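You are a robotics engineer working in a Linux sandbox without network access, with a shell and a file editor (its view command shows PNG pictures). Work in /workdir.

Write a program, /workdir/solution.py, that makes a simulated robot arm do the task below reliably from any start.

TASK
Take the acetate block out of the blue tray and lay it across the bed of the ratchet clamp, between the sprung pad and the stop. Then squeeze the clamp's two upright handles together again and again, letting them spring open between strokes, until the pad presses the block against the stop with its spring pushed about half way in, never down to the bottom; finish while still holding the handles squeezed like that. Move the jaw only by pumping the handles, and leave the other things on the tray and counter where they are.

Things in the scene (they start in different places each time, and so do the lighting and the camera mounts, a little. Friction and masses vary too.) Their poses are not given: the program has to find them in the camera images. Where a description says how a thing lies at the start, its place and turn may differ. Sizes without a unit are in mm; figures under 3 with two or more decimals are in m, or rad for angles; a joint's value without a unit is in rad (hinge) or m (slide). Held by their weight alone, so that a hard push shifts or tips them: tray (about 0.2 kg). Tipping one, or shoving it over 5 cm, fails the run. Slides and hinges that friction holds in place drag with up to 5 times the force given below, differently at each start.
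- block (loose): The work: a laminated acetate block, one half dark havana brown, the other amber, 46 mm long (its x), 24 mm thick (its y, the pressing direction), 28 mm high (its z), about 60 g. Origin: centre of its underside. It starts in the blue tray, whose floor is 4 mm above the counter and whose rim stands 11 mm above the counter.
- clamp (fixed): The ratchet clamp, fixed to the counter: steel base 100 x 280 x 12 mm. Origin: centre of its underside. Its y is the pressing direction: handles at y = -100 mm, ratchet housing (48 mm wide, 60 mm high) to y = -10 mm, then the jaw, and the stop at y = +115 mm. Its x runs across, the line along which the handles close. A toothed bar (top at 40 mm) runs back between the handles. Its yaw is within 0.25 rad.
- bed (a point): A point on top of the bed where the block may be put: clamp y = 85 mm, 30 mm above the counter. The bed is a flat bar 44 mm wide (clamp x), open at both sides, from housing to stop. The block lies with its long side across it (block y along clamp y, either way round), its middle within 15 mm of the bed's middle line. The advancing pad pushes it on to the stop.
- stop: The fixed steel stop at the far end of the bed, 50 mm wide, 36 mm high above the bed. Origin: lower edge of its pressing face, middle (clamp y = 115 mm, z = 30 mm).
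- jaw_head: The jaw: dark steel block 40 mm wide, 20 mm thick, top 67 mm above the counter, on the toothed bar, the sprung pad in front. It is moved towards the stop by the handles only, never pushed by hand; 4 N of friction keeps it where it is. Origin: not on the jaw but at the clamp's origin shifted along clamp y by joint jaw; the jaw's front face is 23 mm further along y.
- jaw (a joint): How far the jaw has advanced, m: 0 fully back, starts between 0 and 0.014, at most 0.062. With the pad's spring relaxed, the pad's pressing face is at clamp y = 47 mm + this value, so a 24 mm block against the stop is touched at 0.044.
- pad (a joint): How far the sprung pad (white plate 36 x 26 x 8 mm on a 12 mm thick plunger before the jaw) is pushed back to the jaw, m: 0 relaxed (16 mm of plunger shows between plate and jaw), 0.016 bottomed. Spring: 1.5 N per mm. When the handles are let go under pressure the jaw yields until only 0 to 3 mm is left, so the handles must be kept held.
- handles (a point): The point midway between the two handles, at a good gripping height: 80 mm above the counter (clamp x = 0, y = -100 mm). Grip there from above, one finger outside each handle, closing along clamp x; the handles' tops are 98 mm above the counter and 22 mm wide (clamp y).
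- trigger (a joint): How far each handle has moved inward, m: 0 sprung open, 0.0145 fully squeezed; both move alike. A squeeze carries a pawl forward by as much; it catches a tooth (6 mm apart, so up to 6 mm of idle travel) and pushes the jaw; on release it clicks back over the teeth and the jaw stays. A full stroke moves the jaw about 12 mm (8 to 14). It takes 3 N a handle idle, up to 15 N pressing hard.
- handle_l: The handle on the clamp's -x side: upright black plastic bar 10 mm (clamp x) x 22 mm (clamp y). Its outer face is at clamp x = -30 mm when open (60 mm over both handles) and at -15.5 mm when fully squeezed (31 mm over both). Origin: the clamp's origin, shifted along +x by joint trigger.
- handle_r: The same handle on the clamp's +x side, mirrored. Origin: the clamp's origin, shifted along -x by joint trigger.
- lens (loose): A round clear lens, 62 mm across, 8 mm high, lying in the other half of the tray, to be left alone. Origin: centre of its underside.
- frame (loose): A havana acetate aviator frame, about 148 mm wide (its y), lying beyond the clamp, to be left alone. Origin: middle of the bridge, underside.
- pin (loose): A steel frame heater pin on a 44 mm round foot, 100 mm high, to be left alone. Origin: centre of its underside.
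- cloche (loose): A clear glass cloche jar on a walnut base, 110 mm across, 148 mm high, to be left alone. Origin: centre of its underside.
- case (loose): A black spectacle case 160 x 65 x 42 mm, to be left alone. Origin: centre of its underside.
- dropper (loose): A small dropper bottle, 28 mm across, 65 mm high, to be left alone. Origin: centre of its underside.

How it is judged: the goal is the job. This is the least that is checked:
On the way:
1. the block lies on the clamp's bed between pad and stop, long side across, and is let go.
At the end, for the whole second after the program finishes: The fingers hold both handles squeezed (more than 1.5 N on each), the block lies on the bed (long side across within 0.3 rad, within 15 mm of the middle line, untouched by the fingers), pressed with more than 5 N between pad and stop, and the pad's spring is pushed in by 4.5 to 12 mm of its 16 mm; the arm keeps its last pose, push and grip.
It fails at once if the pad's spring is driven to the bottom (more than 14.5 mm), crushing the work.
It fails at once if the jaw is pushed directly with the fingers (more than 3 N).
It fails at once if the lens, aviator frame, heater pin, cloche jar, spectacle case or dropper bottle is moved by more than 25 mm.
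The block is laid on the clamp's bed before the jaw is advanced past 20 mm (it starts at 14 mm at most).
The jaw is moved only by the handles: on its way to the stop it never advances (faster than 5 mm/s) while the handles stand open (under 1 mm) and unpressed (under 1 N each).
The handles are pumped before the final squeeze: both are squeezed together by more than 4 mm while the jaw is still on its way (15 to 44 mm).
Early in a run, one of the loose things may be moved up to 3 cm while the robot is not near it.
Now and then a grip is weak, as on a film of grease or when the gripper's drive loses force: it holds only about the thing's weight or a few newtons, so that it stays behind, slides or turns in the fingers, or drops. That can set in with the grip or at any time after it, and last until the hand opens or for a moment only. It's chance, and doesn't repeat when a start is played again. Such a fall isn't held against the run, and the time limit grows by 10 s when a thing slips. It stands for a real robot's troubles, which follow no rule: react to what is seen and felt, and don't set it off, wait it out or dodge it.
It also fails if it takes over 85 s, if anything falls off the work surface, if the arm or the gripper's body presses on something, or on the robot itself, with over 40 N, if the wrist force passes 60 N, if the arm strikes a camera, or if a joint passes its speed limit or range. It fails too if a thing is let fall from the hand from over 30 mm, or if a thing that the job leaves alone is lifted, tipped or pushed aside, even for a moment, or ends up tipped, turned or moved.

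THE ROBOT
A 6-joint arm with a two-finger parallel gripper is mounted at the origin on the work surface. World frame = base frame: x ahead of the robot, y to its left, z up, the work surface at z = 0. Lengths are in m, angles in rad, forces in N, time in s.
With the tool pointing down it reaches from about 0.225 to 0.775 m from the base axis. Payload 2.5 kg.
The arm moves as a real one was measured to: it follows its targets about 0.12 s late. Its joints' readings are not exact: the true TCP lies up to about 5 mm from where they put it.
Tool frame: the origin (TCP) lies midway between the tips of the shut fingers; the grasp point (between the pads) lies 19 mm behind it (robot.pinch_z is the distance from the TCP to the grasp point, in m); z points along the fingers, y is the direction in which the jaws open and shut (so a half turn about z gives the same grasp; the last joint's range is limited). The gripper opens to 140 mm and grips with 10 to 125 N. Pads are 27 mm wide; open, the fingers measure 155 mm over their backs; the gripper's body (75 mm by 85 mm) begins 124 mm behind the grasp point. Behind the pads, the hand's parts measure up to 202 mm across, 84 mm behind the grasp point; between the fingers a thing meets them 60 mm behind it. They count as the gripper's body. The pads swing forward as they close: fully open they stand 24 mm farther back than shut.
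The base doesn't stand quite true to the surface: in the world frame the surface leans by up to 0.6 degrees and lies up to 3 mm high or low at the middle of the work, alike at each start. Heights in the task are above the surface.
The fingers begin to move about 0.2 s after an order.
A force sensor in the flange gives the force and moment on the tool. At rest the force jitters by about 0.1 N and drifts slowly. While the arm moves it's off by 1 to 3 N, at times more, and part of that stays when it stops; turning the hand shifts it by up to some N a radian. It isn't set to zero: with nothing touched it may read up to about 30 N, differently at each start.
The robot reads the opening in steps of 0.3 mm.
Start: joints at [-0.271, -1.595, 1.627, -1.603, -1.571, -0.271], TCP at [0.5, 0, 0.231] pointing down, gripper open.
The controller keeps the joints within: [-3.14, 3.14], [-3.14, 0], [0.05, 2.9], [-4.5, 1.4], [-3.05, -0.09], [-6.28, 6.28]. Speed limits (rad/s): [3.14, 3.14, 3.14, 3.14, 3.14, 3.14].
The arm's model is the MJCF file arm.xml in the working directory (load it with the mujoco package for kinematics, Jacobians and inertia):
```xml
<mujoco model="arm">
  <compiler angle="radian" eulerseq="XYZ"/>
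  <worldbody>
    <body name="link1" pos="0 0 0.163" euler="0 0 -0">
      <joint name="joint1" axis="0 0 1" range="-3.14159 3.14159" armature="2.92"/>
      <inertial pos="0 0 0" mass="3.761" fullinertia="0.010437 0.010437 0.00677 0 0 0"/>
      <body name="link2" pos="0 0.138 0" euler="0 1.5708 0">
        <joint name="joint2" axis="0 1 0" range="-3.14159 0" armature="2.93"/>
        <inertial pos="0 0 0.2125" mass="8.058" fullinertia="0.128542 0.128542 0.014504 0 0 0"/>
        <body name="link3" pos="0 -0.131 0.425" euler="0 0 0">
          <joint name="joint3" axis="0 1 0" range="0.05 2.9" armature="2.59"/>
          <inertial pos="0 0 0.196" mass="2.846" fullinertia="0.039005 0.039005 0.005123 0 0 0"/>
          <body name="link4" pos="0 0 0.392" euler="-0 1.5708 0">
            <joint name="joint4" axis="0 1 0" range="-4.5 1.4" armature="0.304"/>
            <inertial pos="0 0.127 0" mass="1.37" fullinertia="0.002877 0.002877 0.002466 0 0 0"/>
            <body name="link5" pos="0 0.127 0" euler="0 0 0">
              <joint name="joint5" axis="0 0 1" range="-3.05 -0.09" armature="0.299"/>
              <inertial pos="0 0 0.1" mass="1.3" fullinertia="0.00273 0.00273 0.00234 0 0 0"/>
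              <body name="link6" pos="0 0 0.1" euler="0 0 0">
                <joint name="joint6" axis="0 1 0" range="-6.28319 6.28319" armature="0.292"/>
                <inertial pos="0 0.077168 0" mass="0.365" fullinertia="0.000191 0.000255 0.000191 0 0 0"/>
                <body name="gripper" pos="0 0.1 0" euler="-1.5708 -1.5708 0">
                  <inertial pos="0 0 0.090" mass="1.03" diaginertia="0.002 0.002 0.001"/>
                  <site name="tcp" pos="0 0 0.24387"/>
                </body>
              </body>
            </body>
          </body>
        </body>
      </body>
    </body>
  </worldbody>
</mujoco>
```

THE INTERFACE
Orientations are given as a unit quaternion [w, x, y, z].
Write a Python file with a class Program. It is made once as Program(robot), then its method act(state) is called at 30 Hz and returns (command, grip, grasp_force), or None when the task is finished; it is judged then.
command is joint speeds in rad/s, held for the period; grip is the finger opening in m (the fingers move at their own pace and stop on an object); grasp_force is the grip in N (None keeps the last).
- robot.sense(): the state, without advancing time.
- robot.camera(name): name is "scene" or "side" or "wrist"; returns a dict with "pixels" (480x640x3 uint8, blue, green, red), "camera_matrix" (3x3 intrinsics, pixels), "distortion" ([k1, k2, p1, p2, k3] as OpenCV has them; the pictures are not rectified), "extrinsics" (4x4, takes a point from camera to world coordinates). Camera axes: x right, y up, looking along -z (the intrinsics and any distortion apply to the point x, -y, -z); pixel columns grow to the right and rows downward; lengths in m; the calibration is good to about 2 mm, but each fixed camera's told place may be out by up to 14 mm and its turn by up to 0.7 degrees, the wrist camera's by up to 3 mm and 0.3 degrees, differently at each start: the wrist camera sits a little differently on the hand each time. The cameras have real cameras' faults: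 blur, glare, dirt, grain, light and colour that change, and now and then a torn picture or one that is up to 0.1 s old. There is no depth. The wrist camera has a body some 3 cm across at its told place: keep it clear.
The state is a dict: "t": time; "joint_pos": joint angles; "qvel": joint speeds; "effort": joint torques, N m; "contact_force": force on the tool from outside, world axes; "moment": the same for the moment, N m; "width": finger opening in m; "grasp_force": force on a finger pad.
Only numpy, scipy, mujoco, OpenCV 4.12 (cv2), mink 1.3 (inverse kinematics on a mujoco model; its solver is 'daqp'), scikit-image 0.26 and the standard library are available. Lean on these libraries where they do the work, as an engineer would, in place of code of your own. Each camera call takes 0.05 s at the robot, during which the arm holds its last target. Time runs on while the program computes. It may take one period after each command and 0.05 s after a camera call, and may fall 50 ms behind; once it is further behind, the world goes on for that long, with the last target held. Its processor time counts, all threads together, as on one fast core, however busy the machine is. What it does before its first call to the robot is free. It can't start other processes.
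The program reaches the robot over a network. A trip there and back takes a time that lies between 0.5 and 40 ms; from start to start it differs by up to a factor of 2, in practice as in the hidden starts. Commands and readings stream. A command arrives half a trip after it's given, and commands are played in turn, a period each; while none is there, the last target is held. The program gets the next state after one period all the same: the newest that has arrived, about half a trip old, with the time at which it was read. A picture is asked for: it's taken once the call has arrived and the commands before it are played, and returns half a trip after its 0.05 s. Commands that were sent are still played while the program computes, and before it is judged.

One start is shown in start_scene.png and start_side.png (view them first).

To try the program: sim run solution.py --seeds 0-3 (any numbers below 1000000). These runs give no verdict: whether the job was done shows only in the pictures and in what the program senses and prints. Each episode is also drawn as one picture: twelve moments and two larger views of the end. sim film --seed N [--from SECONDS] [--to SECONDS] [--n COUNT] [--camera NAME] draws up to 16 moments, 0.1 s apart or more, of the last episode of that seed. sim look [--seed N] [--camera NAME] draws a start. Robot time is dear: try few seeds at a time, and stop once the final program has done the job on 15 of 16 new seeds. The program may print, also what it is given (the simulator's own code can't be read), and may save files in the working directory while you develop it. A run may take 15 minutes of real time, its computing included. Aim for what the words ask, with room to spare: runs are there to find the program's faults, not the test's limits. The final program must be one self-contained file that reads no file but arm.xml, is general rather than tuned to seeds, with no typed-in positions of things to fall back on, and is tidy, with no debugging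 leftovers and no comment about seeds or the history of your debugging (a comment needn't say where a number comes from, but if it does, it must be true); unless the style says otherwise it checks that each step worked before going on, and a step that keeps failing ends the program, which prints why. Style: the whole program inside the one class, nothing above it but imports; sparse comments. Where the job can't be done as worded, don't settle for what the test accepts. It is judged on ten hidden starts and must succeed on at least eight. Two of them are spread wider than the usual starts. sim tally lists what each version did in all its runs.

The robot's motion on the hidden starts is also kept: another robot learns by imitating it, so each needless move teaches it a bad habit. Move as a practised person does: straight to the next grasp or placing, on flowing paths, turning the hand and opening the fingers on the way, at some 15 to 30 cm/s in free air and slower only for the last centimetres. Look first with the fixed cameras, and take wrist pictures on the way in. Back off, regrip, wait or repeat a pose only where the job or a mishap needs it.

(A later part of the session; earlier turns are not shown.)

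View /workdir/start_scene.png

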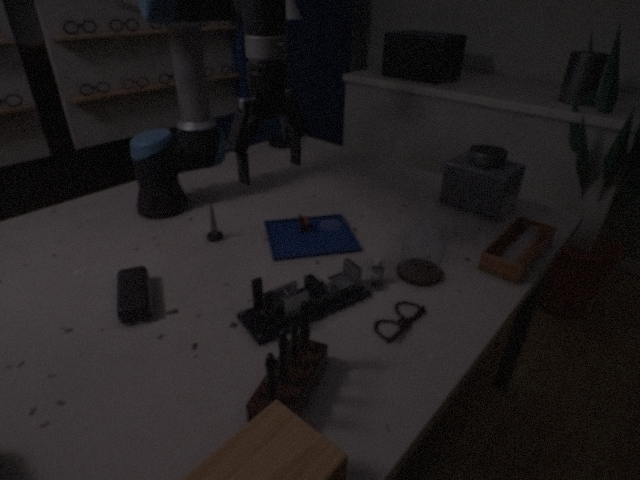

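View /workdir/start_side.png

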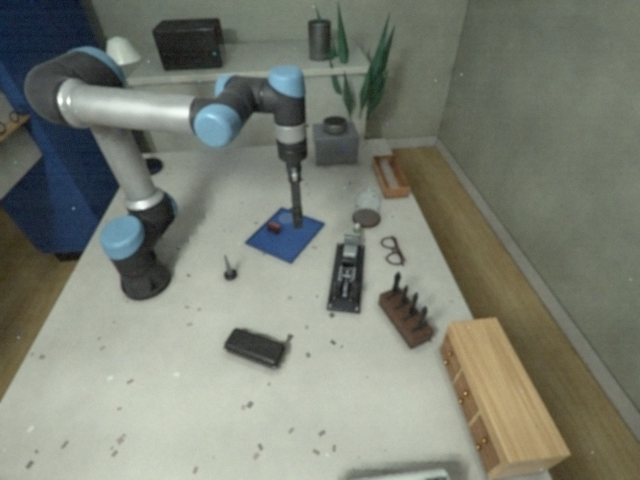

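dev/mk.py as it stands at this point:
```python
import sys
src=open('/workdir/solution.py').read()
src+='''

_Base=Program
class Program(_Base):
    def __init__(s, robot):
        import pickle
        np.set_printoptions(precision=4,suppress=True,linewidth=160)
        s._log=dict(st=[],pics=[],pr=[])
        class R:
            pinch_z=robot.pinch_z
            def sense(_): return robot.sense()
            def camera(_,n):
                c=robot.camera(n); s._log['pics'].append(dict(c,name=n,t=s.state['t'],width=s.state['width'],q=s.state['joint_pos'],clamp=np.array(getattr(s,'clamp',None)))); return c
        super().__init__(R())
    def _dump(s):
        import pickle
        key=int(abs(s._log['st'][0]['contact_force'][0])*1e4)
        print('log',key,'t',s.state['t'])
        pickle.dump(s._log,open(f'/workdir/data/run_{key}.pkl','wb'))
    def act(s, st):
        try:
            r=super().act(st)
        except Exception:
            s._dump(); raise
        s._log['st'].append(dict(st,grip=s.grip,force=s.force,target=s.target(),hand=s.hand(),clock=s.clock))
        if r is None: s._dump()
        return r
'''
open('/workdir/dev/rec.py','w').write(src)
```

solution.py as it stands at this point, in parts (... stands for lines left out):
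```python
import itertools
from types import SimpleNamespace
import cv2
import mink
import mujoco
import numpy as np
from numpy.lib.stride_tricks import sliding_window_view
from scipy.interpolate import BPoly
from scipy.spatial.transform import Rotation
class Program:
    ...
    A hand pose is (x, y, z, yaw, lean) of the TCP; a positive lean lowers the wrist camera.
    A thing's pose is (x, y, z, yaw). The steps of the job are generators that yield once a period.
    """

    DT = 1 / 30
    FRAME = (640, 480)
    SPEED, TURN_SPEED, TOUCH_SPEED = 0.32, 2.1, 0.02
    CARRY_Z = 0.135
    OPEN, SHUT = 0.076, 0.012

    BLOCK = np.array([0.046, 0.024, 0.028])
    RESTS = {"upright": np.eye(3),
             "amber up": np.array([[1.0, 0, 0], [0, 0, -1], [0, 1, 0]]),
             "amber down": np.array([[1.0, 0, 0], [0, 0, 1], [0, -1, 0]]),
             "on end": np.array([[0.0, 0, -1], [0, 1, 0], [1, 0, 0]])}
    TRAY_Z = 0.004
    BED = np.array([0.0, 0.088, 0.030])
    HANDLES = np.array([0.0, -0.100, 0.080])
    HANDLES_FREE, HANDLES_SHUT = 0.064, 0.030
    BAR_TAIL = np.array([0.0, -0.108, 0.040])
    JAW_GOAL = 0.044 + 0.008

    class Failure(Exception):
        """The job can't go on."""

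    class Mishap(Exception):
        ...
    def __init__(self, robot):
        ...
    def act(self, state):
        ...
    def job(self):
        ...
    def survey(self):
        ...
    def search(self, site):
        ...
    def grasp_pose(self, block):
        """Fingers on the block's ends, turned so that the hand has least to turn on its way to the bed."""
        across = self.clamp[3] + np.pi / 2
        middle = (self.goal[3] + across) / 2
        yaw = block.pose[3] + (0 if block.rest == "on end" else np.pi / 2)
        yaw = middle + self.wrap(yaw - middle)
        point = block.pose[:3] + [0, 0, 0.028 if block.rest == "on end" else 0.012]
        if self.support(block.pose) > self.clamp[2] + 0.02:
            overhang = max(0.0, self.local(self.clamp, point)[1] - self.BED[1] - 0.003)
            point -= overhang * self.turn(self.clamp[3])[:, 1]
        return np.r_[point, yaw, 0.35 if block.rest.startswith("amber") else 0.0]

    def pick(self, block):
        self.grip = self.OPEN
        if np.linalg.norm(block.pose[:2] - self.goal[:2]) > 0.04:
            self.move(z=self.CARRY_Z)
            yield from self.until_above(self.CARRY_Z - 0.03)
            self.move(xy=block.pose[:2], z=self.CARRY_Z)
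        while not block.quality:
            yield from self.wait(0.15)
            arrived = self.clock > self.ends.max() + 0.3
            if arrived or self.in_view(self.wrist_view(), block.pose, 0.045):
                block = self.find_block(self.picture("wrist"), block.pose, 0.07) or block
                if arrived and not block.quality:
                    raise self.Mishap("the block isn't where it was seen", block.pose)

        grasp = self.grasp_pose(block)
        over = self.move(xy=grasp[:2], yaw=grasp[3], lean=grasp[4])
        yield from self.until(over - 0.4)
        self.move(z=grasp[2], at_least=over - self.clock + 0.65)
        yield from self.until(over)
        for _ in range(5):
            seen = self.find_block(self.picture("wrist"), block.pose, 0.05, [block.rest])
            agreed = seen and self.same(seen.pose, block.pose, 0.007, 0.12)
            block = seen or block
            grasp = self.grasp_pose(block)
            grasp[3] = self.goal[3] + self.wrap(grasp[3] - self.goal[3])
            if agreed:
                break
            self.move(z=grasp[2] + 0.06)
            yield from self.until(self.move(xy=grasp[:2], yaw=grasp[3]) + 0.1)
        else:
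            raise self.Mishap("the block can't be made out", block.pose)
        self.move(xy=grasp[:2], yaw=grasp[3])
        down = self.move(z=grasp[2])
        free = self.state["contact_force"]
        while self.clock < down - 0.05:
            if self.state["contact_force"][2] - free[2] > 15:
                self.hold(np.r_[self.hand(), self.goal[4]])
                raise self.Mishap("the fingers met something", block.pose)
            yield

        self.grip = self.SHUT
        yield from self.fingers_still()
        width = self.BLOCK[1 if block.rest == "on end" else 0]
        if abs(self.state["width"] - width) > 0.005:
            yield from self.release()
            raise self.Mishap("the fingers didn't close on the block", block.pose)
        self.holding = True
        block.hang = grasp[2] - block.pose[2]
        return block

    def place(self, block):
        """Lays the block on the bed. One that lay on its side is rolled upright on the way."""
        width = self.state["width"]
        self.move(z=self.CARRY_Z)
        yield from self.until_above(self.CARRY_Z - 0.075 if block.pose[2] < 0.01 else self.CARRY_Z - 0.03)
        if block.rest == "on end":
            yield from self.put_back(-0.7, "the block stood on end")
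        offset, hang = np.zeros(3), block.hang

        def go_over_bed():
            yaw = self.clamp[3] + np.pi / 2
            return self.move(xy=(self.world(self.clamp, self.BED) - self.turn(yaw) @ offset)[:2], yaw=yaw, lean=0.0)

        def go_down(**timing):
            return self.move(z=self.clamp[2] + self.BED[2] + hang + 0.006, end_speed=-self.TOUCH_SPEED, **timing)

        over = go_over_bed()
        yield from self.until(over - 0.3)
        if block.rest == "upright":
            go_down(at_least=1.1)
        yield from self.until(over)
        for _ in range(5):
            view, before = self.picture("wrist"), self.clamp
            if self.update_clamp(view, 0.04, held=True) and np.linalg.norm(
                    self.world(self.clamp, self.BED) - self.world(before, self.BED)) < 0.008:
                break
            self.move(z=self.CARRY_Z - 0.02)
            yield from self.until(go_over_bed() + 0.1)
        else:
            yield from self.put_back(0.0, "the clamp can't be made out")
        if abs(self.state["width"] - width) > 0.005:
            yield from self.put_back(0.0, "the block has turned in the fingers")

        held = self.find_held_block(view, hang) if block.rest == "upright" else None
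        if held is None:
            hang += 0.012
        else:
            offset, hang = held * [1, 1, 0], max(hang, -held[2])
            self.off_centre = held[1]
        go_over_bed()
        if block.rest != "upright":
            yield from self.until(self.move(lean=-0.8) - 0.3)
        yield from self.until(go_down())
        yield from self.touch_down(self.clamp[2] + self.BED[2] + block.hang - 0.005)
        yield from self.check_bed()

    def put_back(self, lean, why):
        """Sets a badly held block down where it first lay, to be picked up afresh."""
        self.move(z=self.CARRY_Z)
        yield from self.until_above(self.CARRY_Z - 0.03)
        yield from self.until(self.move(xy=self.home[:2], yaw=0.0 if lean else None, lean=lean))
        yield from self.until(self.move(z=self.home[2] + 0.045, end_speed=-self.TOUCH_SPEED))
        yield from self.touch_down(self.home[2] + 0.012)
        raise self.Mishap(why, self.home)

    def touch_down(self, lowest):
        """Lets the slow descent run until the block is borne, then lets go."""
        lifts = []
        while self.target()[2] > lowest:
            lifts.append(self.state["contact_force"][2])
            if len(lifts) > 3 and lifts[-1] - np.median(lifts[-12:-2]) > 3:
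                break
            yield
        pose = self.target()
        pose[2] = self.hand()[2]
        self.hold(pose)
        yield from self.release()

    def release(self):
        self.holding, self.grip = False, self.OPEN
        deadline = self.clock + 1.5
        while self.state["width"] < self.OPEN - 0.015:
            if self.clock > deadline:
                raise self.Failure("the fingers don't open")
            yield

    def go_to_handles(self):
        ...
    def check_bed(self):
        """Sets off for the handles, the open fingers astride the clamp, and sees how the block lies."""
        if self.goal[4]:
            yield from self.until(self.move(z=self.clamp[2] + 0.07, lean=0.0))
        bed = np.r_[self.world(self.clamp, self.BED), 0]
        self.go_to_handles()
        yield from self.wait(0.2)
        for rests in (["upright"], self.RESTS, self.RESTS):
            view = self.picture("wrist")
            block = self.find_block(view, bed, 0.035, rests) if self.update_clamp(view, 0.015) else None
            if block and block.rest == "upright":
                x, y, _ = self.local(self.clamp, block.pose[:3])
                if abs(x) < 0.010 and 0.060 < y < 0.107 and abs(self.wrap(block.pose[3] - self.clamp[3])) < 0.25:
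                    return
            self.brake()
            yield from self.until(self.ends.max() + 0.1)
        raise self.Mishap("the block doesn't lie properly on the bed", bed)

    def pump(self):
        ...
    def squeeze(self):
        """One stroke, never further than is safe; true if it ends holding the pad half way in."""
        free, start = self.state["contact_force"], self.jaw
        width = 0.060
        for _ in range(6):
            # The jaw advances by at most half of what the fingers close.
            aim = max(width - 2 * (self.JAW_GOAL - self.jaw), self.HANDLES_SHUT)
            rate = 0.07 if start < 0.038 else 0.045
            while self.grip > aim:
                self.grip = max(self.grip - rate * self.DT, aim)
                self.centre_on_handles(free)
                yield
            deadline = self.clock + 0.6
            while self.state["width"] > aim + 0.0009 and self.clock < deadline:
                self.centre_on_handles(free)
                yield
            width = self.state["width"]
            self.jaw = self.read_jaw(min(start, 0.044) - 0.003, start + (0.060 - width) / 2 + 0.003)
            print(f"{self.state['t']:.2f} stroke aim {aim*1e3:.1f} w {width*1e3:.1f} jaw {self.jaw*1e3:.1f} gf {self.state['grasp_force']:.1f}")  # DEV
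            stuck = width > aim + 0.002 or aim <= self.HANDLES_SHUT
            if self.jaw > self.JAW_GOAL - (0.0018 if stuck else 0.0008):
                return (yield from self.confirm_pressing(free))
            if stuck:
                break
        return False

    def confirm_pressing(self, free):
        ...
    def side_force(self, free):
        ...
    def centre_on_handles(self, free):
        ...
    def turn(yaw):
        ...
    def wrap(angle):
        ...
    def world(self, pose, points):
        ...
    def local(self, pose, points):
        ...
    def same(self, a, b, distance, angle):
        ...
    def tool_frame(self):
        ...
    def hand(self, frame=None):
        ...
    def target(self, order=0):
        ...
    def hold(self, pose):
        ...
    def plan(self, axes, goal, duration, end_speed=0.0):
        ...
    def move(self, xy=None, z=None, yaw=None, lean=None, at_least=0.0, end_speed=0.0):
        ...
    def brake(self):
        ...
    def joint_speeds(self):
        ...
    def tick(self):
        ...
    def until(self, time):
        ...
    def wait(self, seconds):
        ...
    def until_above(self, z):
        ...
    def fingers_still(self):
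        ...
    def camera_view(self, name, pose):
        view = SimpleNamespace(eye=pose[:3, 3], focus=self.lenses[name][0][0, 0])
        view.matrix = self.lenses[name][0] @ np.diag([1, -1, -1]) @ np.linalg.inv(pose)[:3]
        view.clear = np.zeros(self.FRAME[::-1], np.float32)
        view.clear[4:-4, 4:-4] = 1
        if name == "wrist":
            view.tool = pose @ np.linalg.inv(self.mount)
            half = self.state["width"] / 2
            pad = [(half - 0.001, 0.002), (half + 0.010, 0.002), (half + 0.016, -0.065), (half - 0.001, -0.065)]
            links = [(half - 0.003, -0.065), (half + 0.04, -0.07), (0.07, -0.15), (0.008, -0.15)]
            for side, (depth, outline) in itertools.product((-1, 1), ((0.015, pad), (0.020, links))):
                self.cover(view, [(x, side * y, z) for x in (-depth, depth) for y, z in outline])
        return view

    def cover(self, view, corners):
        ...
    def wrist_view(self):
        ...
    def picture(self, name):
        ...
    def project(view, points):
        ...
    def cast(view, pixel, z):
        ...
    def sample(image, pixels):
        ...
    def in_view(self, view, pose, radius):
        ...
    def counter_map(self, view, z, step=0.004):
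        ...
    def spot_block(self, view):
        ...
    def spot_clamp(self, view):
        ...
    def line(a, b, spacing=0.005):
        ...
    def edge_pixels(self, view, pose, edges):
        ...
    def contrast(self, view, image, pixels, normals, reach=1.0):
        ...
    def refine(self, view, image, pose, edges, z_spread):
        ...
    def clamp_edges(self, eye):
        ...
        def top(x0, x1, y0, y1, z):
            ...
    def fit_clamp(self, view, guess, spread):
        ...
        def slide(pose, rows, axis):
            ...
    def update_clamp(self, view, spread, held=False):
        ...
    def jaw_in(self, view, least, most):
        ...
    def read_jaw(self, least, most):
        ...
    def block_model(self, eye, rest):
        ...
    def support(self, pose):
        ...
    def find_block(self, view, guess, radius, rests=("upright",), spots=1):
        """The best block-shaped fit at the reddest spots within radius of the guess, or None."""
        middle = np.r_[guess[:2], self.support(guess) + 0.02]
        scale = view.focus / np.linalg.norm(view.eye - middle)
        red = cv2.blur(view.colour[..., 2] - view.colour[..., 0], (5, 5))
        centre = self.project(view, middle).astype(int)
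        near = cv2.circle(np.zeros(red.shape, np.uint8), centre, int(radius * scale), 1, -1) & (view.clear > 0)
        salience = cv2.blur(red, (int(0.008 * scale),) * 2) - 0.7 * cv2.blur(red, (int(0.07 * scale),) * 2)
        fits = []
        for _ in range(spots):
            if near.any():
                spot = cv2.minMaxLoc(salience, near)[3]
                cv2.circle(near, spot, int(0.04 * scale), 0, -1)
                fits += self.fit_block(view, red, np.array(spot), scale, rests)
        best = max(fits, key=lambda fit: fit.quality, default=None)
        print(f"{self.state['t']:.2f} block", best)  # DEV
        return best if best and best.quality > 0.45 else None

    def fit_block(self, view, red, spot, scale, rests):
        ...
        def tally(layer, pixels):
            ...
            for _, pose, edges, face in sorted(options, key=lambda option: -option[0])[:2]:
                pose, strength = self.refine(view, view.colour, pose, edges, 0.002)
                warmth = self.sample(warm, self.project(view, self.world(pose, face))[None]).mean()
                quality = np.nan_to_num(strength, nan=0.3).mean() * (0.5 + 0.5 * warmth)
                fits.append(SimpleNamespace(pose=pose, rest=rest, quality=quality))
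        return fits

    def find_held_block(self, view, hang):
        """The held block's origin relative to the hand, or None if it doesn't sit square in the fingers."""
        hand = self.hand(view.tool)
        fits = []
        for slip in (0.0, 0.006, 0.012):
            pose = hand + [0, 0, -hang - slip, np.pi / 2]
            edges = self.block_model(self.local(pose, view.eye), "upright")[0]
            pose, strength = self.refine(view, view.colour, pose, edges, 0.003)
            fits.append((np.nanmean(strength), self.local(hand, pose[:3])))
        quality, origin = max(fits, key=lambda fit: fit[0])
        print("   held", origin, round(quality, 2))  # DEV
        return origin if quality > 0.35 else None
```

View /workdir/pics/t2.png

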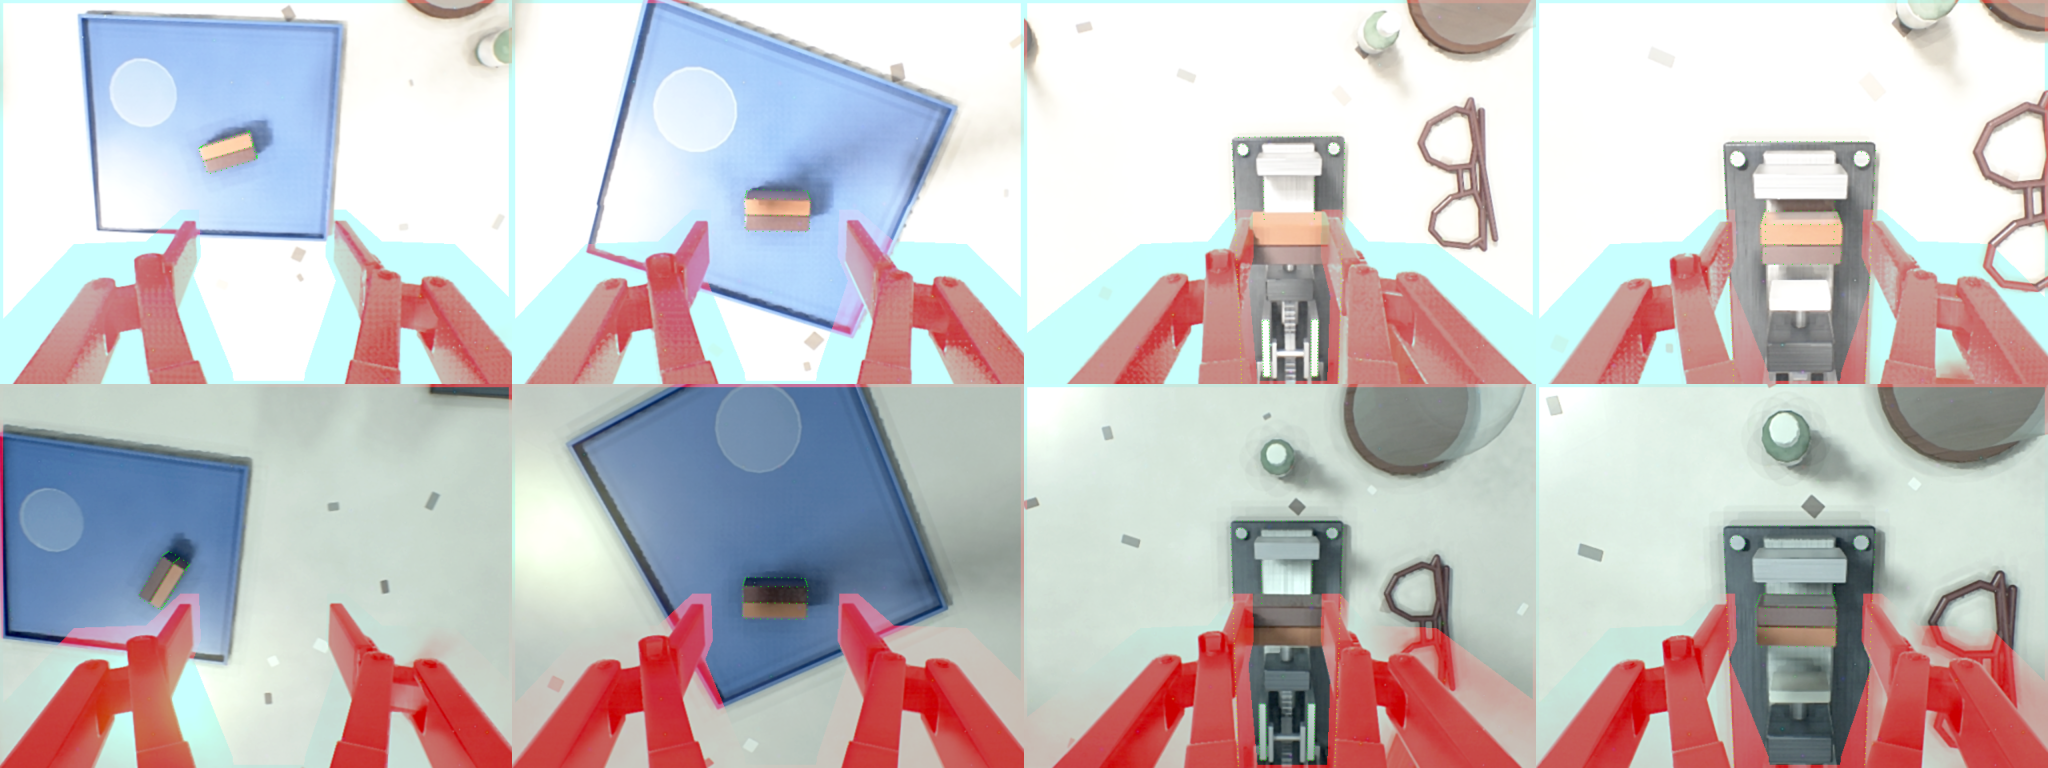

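```bash
cd /workdir; python - <<'E'
s=open('solution.py').read()
s=s[:s.index('\n    def find_held_block')]
a=s.index('        offset, hang = np.zeros(3), block.hang');b=s.index('    def release(self)')
s=s[:a]+'''
        def go_over_bed():
            return self.move(xy=self.world(self.clamp, self.BED)[:2], yaw=self.clamp[3] + np.pi / 2, lean=0.0)

        over = go_over_bed()
        yield from self.until(over - 0.3)
        if block.rest == "upright":
            self.go_down(self.clamp[2] + self.BED[2] + self.GRIP_Z, at_least=1.0)
        yield from self.until(over)
        for _ in range(5):
            before = self.world(self.clamp, self.BED)
            seen = self.update_clamp(self.picture("wrist"), 0.04, held=True)
            if seen and np.linalg.norm(self.world(self.clamp, self.BED) - before) < 0.008:
                break
            self.move(z=self.CARRY_Z - 0.02)
            yield from self.until(go_over_bed() + 0.1)
        else:
            yield from self.put_back(0.0, "the clamp can't be made out")
        if abs(self.state["width"] - width) > 0.005:
            yield from self.put_back(0.0, "the block has turned in the fingers")
        go_over_bed()
        if block.rest == "upright":
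            yield from self.set_down(self.clamp[2] + self.BED[2] + self.GRIP_Z)
        else:
            yield from self.until(self.move(lean=-0.8) - 0.3)
            yield from self.set_down(self.clamp[2] + self.BED[2] + 0.019)
        yield from self.check_bed()

    def put_back(self, lean, why):
        """Sets a badly held block down where it first lay, to be picked up afresh."""
        self.move(z=self.CARRY_Z)
        yield from self.until_above(self.CARRY_Z - 0.03)
        yield from self.until(self.move(xy=self.home[:2], yaw=0.0 if lean else None, lean=lean))
        yield from self.set_down(self.home[2] + (0.028 if lean else 0.018))
        raise self.Mishap(why, self.home)

    def go_down(self, z, at_least=0.0):
        return self.move(z=z + 0.006, end_speed=-self.TOUCH_SPEED, at_least=at_least)

    def set_down(self, z):
        """Lowers the block, which should touch with the TCP near z, until it is borne, then lets go."""
        slow = self.go_down(z)
        lifts = []
        while self.target()[2] > z - 0.008:
            lifts.append(self.state["contact_force"][2])
            if len(lifts) > 3 and lifts[-1] - np.median(lifts[-12:-2]) > (3 if self.clock > slow else 6):
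                break
            yield from self.tick()
        pose = self.target()
        pose[2] = self.hand()[2]
        self.hold(pose)
        yield from self.release()

'''+s[b:]
s=s.replace('''        block.hang = grasp[2] - block.pose[2]\n''','')
s=s.replace('0.028 if block.rest == "on end" else 0.012]','0.028 if block.rest == "on end" else self.GRIP_Z]')
s=s.replace('    CARRY_Z = 0.135\n','    CARRY_Z, GRIP_Z = 0.135, 0.012\n')
s=s.replace('''        bed = np.r_[self.world(self.clamp, self.BED), 0]
''','''        bed, let_go = np.r_[self.world(self.clamp, self.BED), 0], self.goal.copy()
''')
s=s.replace('''< 0.25:
                    return
''','''< 0.25:
                    # The fingers left the block on their middle line, so an offset is the camera's error.
                    self.off_centre = np.clip(self.local(let_go[:4], block.pose[:3])[1], -0.004, 0.004)
                    return
''')
s=s.replace('best.quality > 0.45','best.quality > 0.33')
s=s.replace('''[(half - 0.001, 0.002), (half + 0.010, 0.002), (half + 0.016, -0.065), (half - 0.001, -0.065)]''','''[(half, 0.0), (half + 0.010, 0.0), (half + 0.016, -0.065), (half, -0.065)]''')
s=s.replace('''[(half - 0.003, -0.065), (half + 0.04, -0.07), (0.07, -0.15), (0.008, -0.15)]''','''[(half, -0.065), (half + 0.035, -0.08), (0.06, -0.15), (0.012, -0.15)]''')
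s=s.replace('HANDLES_SHUT = 0.064, 0.030','HANDLES_SHUT = 0.064, 0.029')
s=s.replace('''            while self.state["width"] > aim + 0.0009 and''','''            while self.state["width"] > max(aim, 0.030) + 0.0009 and''')
open('solution.py','w').write(s)
E
python dev/mk.py; sim run dev/rec.py --seeds 0-3
```

```text
seed 0: ran (27.65 s)
  peaks (forces smoothed over 0.04 s; joint_speed as a share of its limit): {'wrist_N': 19.56, 'joint_speed': 0.51}
  printed:
    0.00 clamp [ 0.6414 -0.0994 -0.0001  0.0074] 0.63
    1.48 block namespace(pose=array([0.6226, 0.3646, 0.0039, 4.9938]), rest='upright', quality=np.float32(0.5227731))
    2.63 block namespace(pose=array([0.6215, 0.3629, 0.0037, 4.9868]), rest='upright', quality=np.float32(0.5751936))
    6.29 clamp [ 0.6431 -0.1008  0.0006  0.0069] 0.64
    7.97 clamp [ 0.6434 -0.1012 -0.0011  0.0064] 0.45
    7.97 block namespace(pose=array([ 0.6435, -0.013 ,  0.0288,  0.0043]), rest='upright', quality=np.float32(0.53751415))
       q 0.28 jaw 7.0 rise 0.34
       q 0.47 jaw 20.8 rise 1.00
    9.78 stroke aim 29.0 w 29.8 jaw 20.8 gf 19.9
       q 0.45 jaw 27.3 rise 1.07
    10.89 stroke aim 29.0 w 29.8 jaw 27.3 gf 19.0
       q 0.46 jaw 33.0 rise 1.06
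    12.01 stroke aim 29.0 w 29.8 jaw 33.0 gf 19.0
       q 0.45 jaw 39.0 rise 0.96
    13.12 stroke aim 29.0 w 29.8 jaw 39.0 gf 19.0
       q 0.44 jaw 43.3 rise 0.85
    14.41 stroke aim 34.0 w 34.7 jaw 43.3 gf 9.2
       q 0.44 jaw 44.8 rise 0.90
    14.77 stroke aim 29.0 w 30.1 jaw 44.8 gf 15.0
       q 0.43 jaw 45.0 rise 0.55
    15.78 stroke aim 45.5 w 46.3 jaw 45.0 gf 2.5
       q 0.44 jaw 49.0 rise 0.71
    16.33 stroke aim 32.3 w 33.0 jaw 49.0 gf 13.4
       q 0.44 jaw 50.0 rise 0.75
    16.65 stroke aim 29.0 w 30.1 jaw 50.0 gf 17.0
       q 0.40 jaw 50.5 rise 0.69
       q 0.49 jaw 50.5 rise 0.65
    17.48 stroke aim 57.0 w 57.3 jaw 50.5 gf 2.2
       q 0.48 jaw 50.5 rise 0.60
    17.80 stroke aim 54.3 w 54.4 jaw 50.5 gf 2.1
       q 0.45 jaw 50.3 rise 0.58
    18.12 stroke aim 51.4 w 51.8 jaw 50.3 gf 2.2
       q 0.48 jaw 50.3 rise 0.53
    18.44 stroke aim 48.3 w 48.6 jaw 50.3 gf 2.3
       q 0.46 jaw 50.3 rise 0.50
    18.76 stroke aim 45.1 w 45.7 jaw 50.3 gf 3.4
       q 0.48 jaw 50.3 rise 0.49
    19.07 stroke aim 42.2 w 42.8 jaw 50.3 gf 11.8
       q 0.42 jaw 50.5 rise 0.59
       q 0.49 jaw 50.8 rise 0.64
    19.84 stroke aim 57.0 w 57.3 jaw 50.8 gf 2.3
       q 0.47 jaw 50.5 rise 0.64
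    20.12 stroke aim 54.8 w 55.7 jaw 50.5 gf 2.0
       q 0.44 jaw 50.3 rise 0.61
    20.41 stroke aim 52.7 w 53.5 jaw 50.3 gf 2.1
       q 0.45 jaw 50.3 rise 0.58
    20.73 stroke aim 50.0 w 50.2 jaw 50.3 gf 2.2
       q 0.47 jaw 50.3 rise 0.50
    21.05 stroke aim 46.7 w 47.3 jaw 50.3 gf 2.4
       q 0.45 jaw 50.3 rise 0.50
    21.37 stroke aim 43.8 w 44.1 jaw 50.3 gf 7.2
       q 0.40 jaw 50.8 rise 0.66
       q 0.49 jaw 50.8 rise 0.64
    22.10 stroke aim 57.5 w 58.3 jaw 50.8 gf 2.2
       q 0.48 jaw 50.5 rise 0.63
    22.38 stroke aim 55.8 w 56.4 jaw 50.5 gf 2.1
       q 0.46 jaw 50.3 rise 0.59
    22.70 stroke aim 53.4 w 53.5 jaw 50.3 gf 2.2
       q 0.45 jaw 50.3 rise 0.58
    23.02 stroke aim 50.0 w 50.5 jaw 50.3 gf 2.2
       q 0.44 jaw 50.3 rise 0.50
    23.33 stroke aim 47.0 w 47.3 jaw 50.3 gf 2.5
       q 0.46 jaw 50.3 rise 0.52
    23.65 stroke aim 43.8 w 44.4 jaw 50.3 gf 6.6
       q 0.39 jaw 50.5 rise 0.66
       q 0.49 jaw 50.8 rise 0.65
    24.43 stroke aim 57.0 w 57.3 jaw 50.8 gf 2.2
       q 0.47 jaw 50.5 rise 0.62
    24.71 stroke aim 54.8 w 55.7 jaw 50.5 gf 2.0
       q 0.45 jaw 50.3 rise 0.59
    24.99 stroke aim 52.7 w 53.5 jaw 50.3 gf 2.1
       q 0.45 jaw 50.3 rise 0.58
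    25.31 stroke aim 50.0 w 50.2 jaw 50.3 gf 2.2
       q 0.45 jaw 50.3 rise 0.52
    25.62 stroke aim 46.7 w 47.3 jaw 50.3 gf 2.4
       q 0.47 jaw 50.3 rise 0.48
    25.94 stroke aim 43.8 w 44.1 jaw 50.3 gf 7.2
       q 0.38 jaw 50.8 rise 0.68
    Stopped: pumping the handles doesn't bring the pad half way in.
    log 59708 t 26.2917
seed 1: ran (19.11 s)
  peaks (forces smoothed over 0.04 s; joint_speed as a share of its limit): {'wrist_N': 22.36, 'joint_speed': 0.44}
  printed:
    0.00 clamp [ 0.6873 -0.0344 -0.0005 -0.0649] 0.69
    1.15 block namespace(pose=array([0.4766, 0.3558, 0.0033, 2.5486]), rest='upright', quality=np.float32(0.5795939))
    2.24 block namespace(pose=array([0.474 , 0.3545, 0.0033, 2.5546]), rest='upright', quality=np.float32(0.63536936))
    5.89 clamp [ 0.6855 -0.0365  0.0001 -0.0679] 0.68
    7.58 clamp [ 0.6857 -0.037  -0.0015 -0.0672] 0.51
    7.58 block namespace(pose=array([0.6898, 0.0508, 0.0282, 3.0783]), rest='upright', quality=np.float32(0.53419584))
       q 0.34 jaw 1.8 rise 0.53
       q 0.46 jaw 16.0 rise 1.23
    9.38 stroke aim 29.0 w 29.8 jaw 16.0 gf 19.9
       q 0.45 jaw 21.3 rise 1.37
    10.49 stroke aim 29.0 w 29.8 jaw 21.3 gf 19.0
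       q 0.45 jaw 27.3 rise 1.38
    11.61 stroke aim 29.0 w 29.8 jaw 27.3 gf 19.0
       q 0.46 jaw 33.0 rise 1.20
    12.72 stroke aim 29.0 w 29.8 jaw 33.0 gf 19.0
       q 0.46 jaw 39.3 rise 0.70
    13.85 stroke aim 29.0 w 29.8 jaw 39.3 gf 19.0
       q 0.52 jaw 42.5 rise 0.59
    15.13 stroke aim 34.5 w 35.0 jaw 42.5 gf 9.1
       q 0.46 jaw 44.8 rise 0.71
    15.48 stroke aim 29.0 w 30.5 jaw 44.8 gf 10.3
       q 0.49 jaw 45.0 rise 0.50
    16.50 stroke aim 45.5 w 46.3 jaw 45.0 gf 2.4
       q 0.50 jaw 48.3 rise 0.69
    17.05 stroke aim 32.3 w 33.0 jaw 48.3 gf 13.3
       q 0.46 jaw 50.3 rise 0.70
    17.37 stroke aim 29.0 w 30.1 jaw 50.3 gf 16.9
       q 0.47 jaw 50.3 rise 0.70
    17.75 final w 29.8 jaw 50.3 gf 21.3 side -1.1
    log 14907 t 17.75
seed 2: ran (23.41 s)
  peaks (forces smoothed over 0.04 s; joint_speed as a share of its limit): {'wrist_N': 22.71, 'joint_speed': 0.4}
  printed:
    0.00 clamp [ 0.4624 -0.2031 -0.0009 -0.2115] 0.64
    0.00 block namespace(pose=array([0.6054, 0.2146, 0.003 , 6.0731]), rest='upright', quality=np.float32(0.5041299))
    1.59 block namespace(pose=array([0.6056, 0.2156, 0.0028, 6.0557]), rest='upright', quality=np.float32(0.5182684))
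    5.14 clamp [ 0.4659 -0.2047 -0.0016 -0.2101] 0.61
    6.79 clamp [ 0.4658 -0.2047 -0.0021 -0.2088] 0.42
    6.79 block namespace(pose=array([ 0.4847, -0.1221,  0.0276,  6.0699]), rest='upright', quality=np.float32(0.46870232))
       q 0.34 jaw 8.3 rise 0.60
       q 0.50 jaw 21.3 rise 0.78
    8.62 stroke aim 29.0 w 29.8 jaw 21.3 gf 20.3
       q 0.50 jaw 27.0 rise 0.85
    9.74 stroke aim 29.0 w 29.8 jaw 27.0 gf 19.4
       q 0.50 jaw 33.0 rise 0.99
    10.87 stroke aim 29.0 w 29.8 jaw 33.0 gf 19.4
       q 0.49 jaw 39.3 rise 0.85
    11.98 stroke aim 29.0 w 29.8 jaw 39.3 gf 19.4
       q 0.47 jaw 42.5 rise 0.77
    13.27 stroke aim 34.5 w 35.0 jaw 42.5 gf 9.1
       q 0.49 jaw 44.5 rise 0.77
    13.62 stroke aim 29.0 w 30.5 jaw 44.5 gf 10.2
       q 0.48 jaw 44.8 rise 0.35
    14.67 stroke aim 45.0 w 45.4 jaw 44.8 gf 2.6
       q 0.50 jaw 49.5 rise 0.37
    15.26 stroke aim 30.9 w 31.4 jaw 49.5 gf 14.0
       q 0.50 jaw 50.0 rise 0.36
    15.54 stroke aim 29.0 w 30.1 jaw 50.0 gf 17.0
       q 0.44 jaw 50.5 rise 0.15
       q 0.51 jaw 50.5 rise 0.12
    16.38 stroke aim 57.0 w 57.3 jaw 50.5 gf 2.2
       q 0.50 jaw 50.3 rise 0.17
    16.69 stroke aim 54.3 w 54.4 jaw 50.3 gf 2.1
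       q 0.49 jaw 50.5 rise 0.19
    17.01 stroke aim 50.9 w 51.5 jaw 50.5 gf 2.2
       q 0.49 jaw 50.5 rise 0.22
    17.33 stroke aim 48.5 w 48.6 jaw 50.5 gf 2.4
       q 0.50 jaw 50.5 rise 0.29
    17.65 stroke aim 45.6 w 46.0 jaw 50.5 gf 2.6
       q 0.49 jaw 50.5 rise 0.29
    17.97 stroke aim 43.0 w 43.4 jaw 50.5 gf 9.6
       q 0.46 jaw 50.3 rise 0.16
       q 0.51 jaw 50.5 rise 0.14
    18.73 stroke aim 56.5 w 56.7 jaw 50.5 gf 2.1
       q 0.48 jaw 40.0 rise 0.37
    19.05 stroke aim 53.7 w 53.8 jaw 40.0 gf 2.1
       q 0.50 jaw 55.0 rise 0.32
    19.84 stroke aim 29.8 w 30.8 jaw 55.0 gf 18.1
       q 0.50 jaw 55.0 rise 0.31
    20.23 final w 30.5 jaw 55.0 gf 18.2 side -0.9
       q 0.45 jaw 51.0 rise 0.16
       q 0.51 jaw 51.0 rise 0.09
    20.99 stroke aim 58.0 w 58.3 jaw 51.0 gf 2.2
       q 0.50 jaw 51.0 rise 0.12
    21.27 stroke aim 56.3 w 56.7 jaw 51.0 gf 2.2
       q 0.50 jaw 51.0 rise 0.15
    21.57 stroke aim 54.7 w 55.1 jaw 51.0 gf 2.1
       q 0.38 jaw 50.8 rise 0.05
       q 0.37 jaw 51.0 rise 0.05
       q 0.37 jaw 50.8 rise 0.05
       q 0.37 jaw 50.8 rise 0.05
       q 0.37 jaw 50.8 rise 0.05
    Stopped: the toothed bar can't be made out.
    log 4510 t 21.85
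seed 3: ran (14.61 s)
  peaks (forces smoothed over 0.04 s; joint_speed as a share of its limit): {'wrist_N': 22.03, 'joint_speed': 0.82}
  printed:
    0.00 clamp [ 0.4232 -0.028  -0.0012  0.0379] 0.49
    1.16 block namespace(pose=array([0.5541, 0.3387, 0.0026, 4.2199]), rest='upright', quality=np.float32(0.58494437))
    2.11 block namespace(pose=array([0.5523, 0.3382, 0.0025, 4.2096]), rest='upright', quality=np.float32(0.61046076))
    5.46 clamp [ 0.4238 -0.0299 -0.0016  0.0449] 0.7
    7.11 clamp [ 0.424  -0.0293 -0.0017  0.0405] 0.54
    7.11 block namespace(pose=array([0.4202, 0.0581, 0.0285, 0.0438]), rest='upright', quality=np.float32(0.6043649))
       q 0.21 jaw -3.5 rise 0.01
       q 0.39 jaw 1.5 rise 0.72
       q 0.48 jaw 15.5 rise 1.32
    9.00 stroke aim 29.0 w 29.8 jaw 15.5 gf 19.5
       q 0.49 jaw 26.8 rise 1.60
    10.12 stroke aim 29.0 w 29.8 jaw 26.8 gf 18.9
       q 0.48 jaw 39.3 rise 1.25
    11.23 stroke aim 29.0 w 29.8 jaw 39.3 gf 18.9
       q 0.46 jaw 48.3 rise 0.97
    12.52 stroke aim 34.5 w 35.0 jaw 48.3 gf 10.0
       q 0.50 jaw 50.3 rise 0.95
    12.88 stroke aim 29.0 w 30.8 jaw 50.3 gf 11.6
       q 0.49 jaw 50.5 rise 0.92
    13.26 final w 29.8 jaw 50.5 gf 21.0 side -1.0
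    log 52857 t 13.2583
seed 0 drawn, picture: /workdir/pics/film_18_0.png
seed 1 drawn, picture: /workdir/pics/film_18_1.png
seed 2 drawn, picture: /workdir/pics/film_18_2.png
seed 3 drawn, picture: /workdir/pics/film_18_3.png
4 run
```

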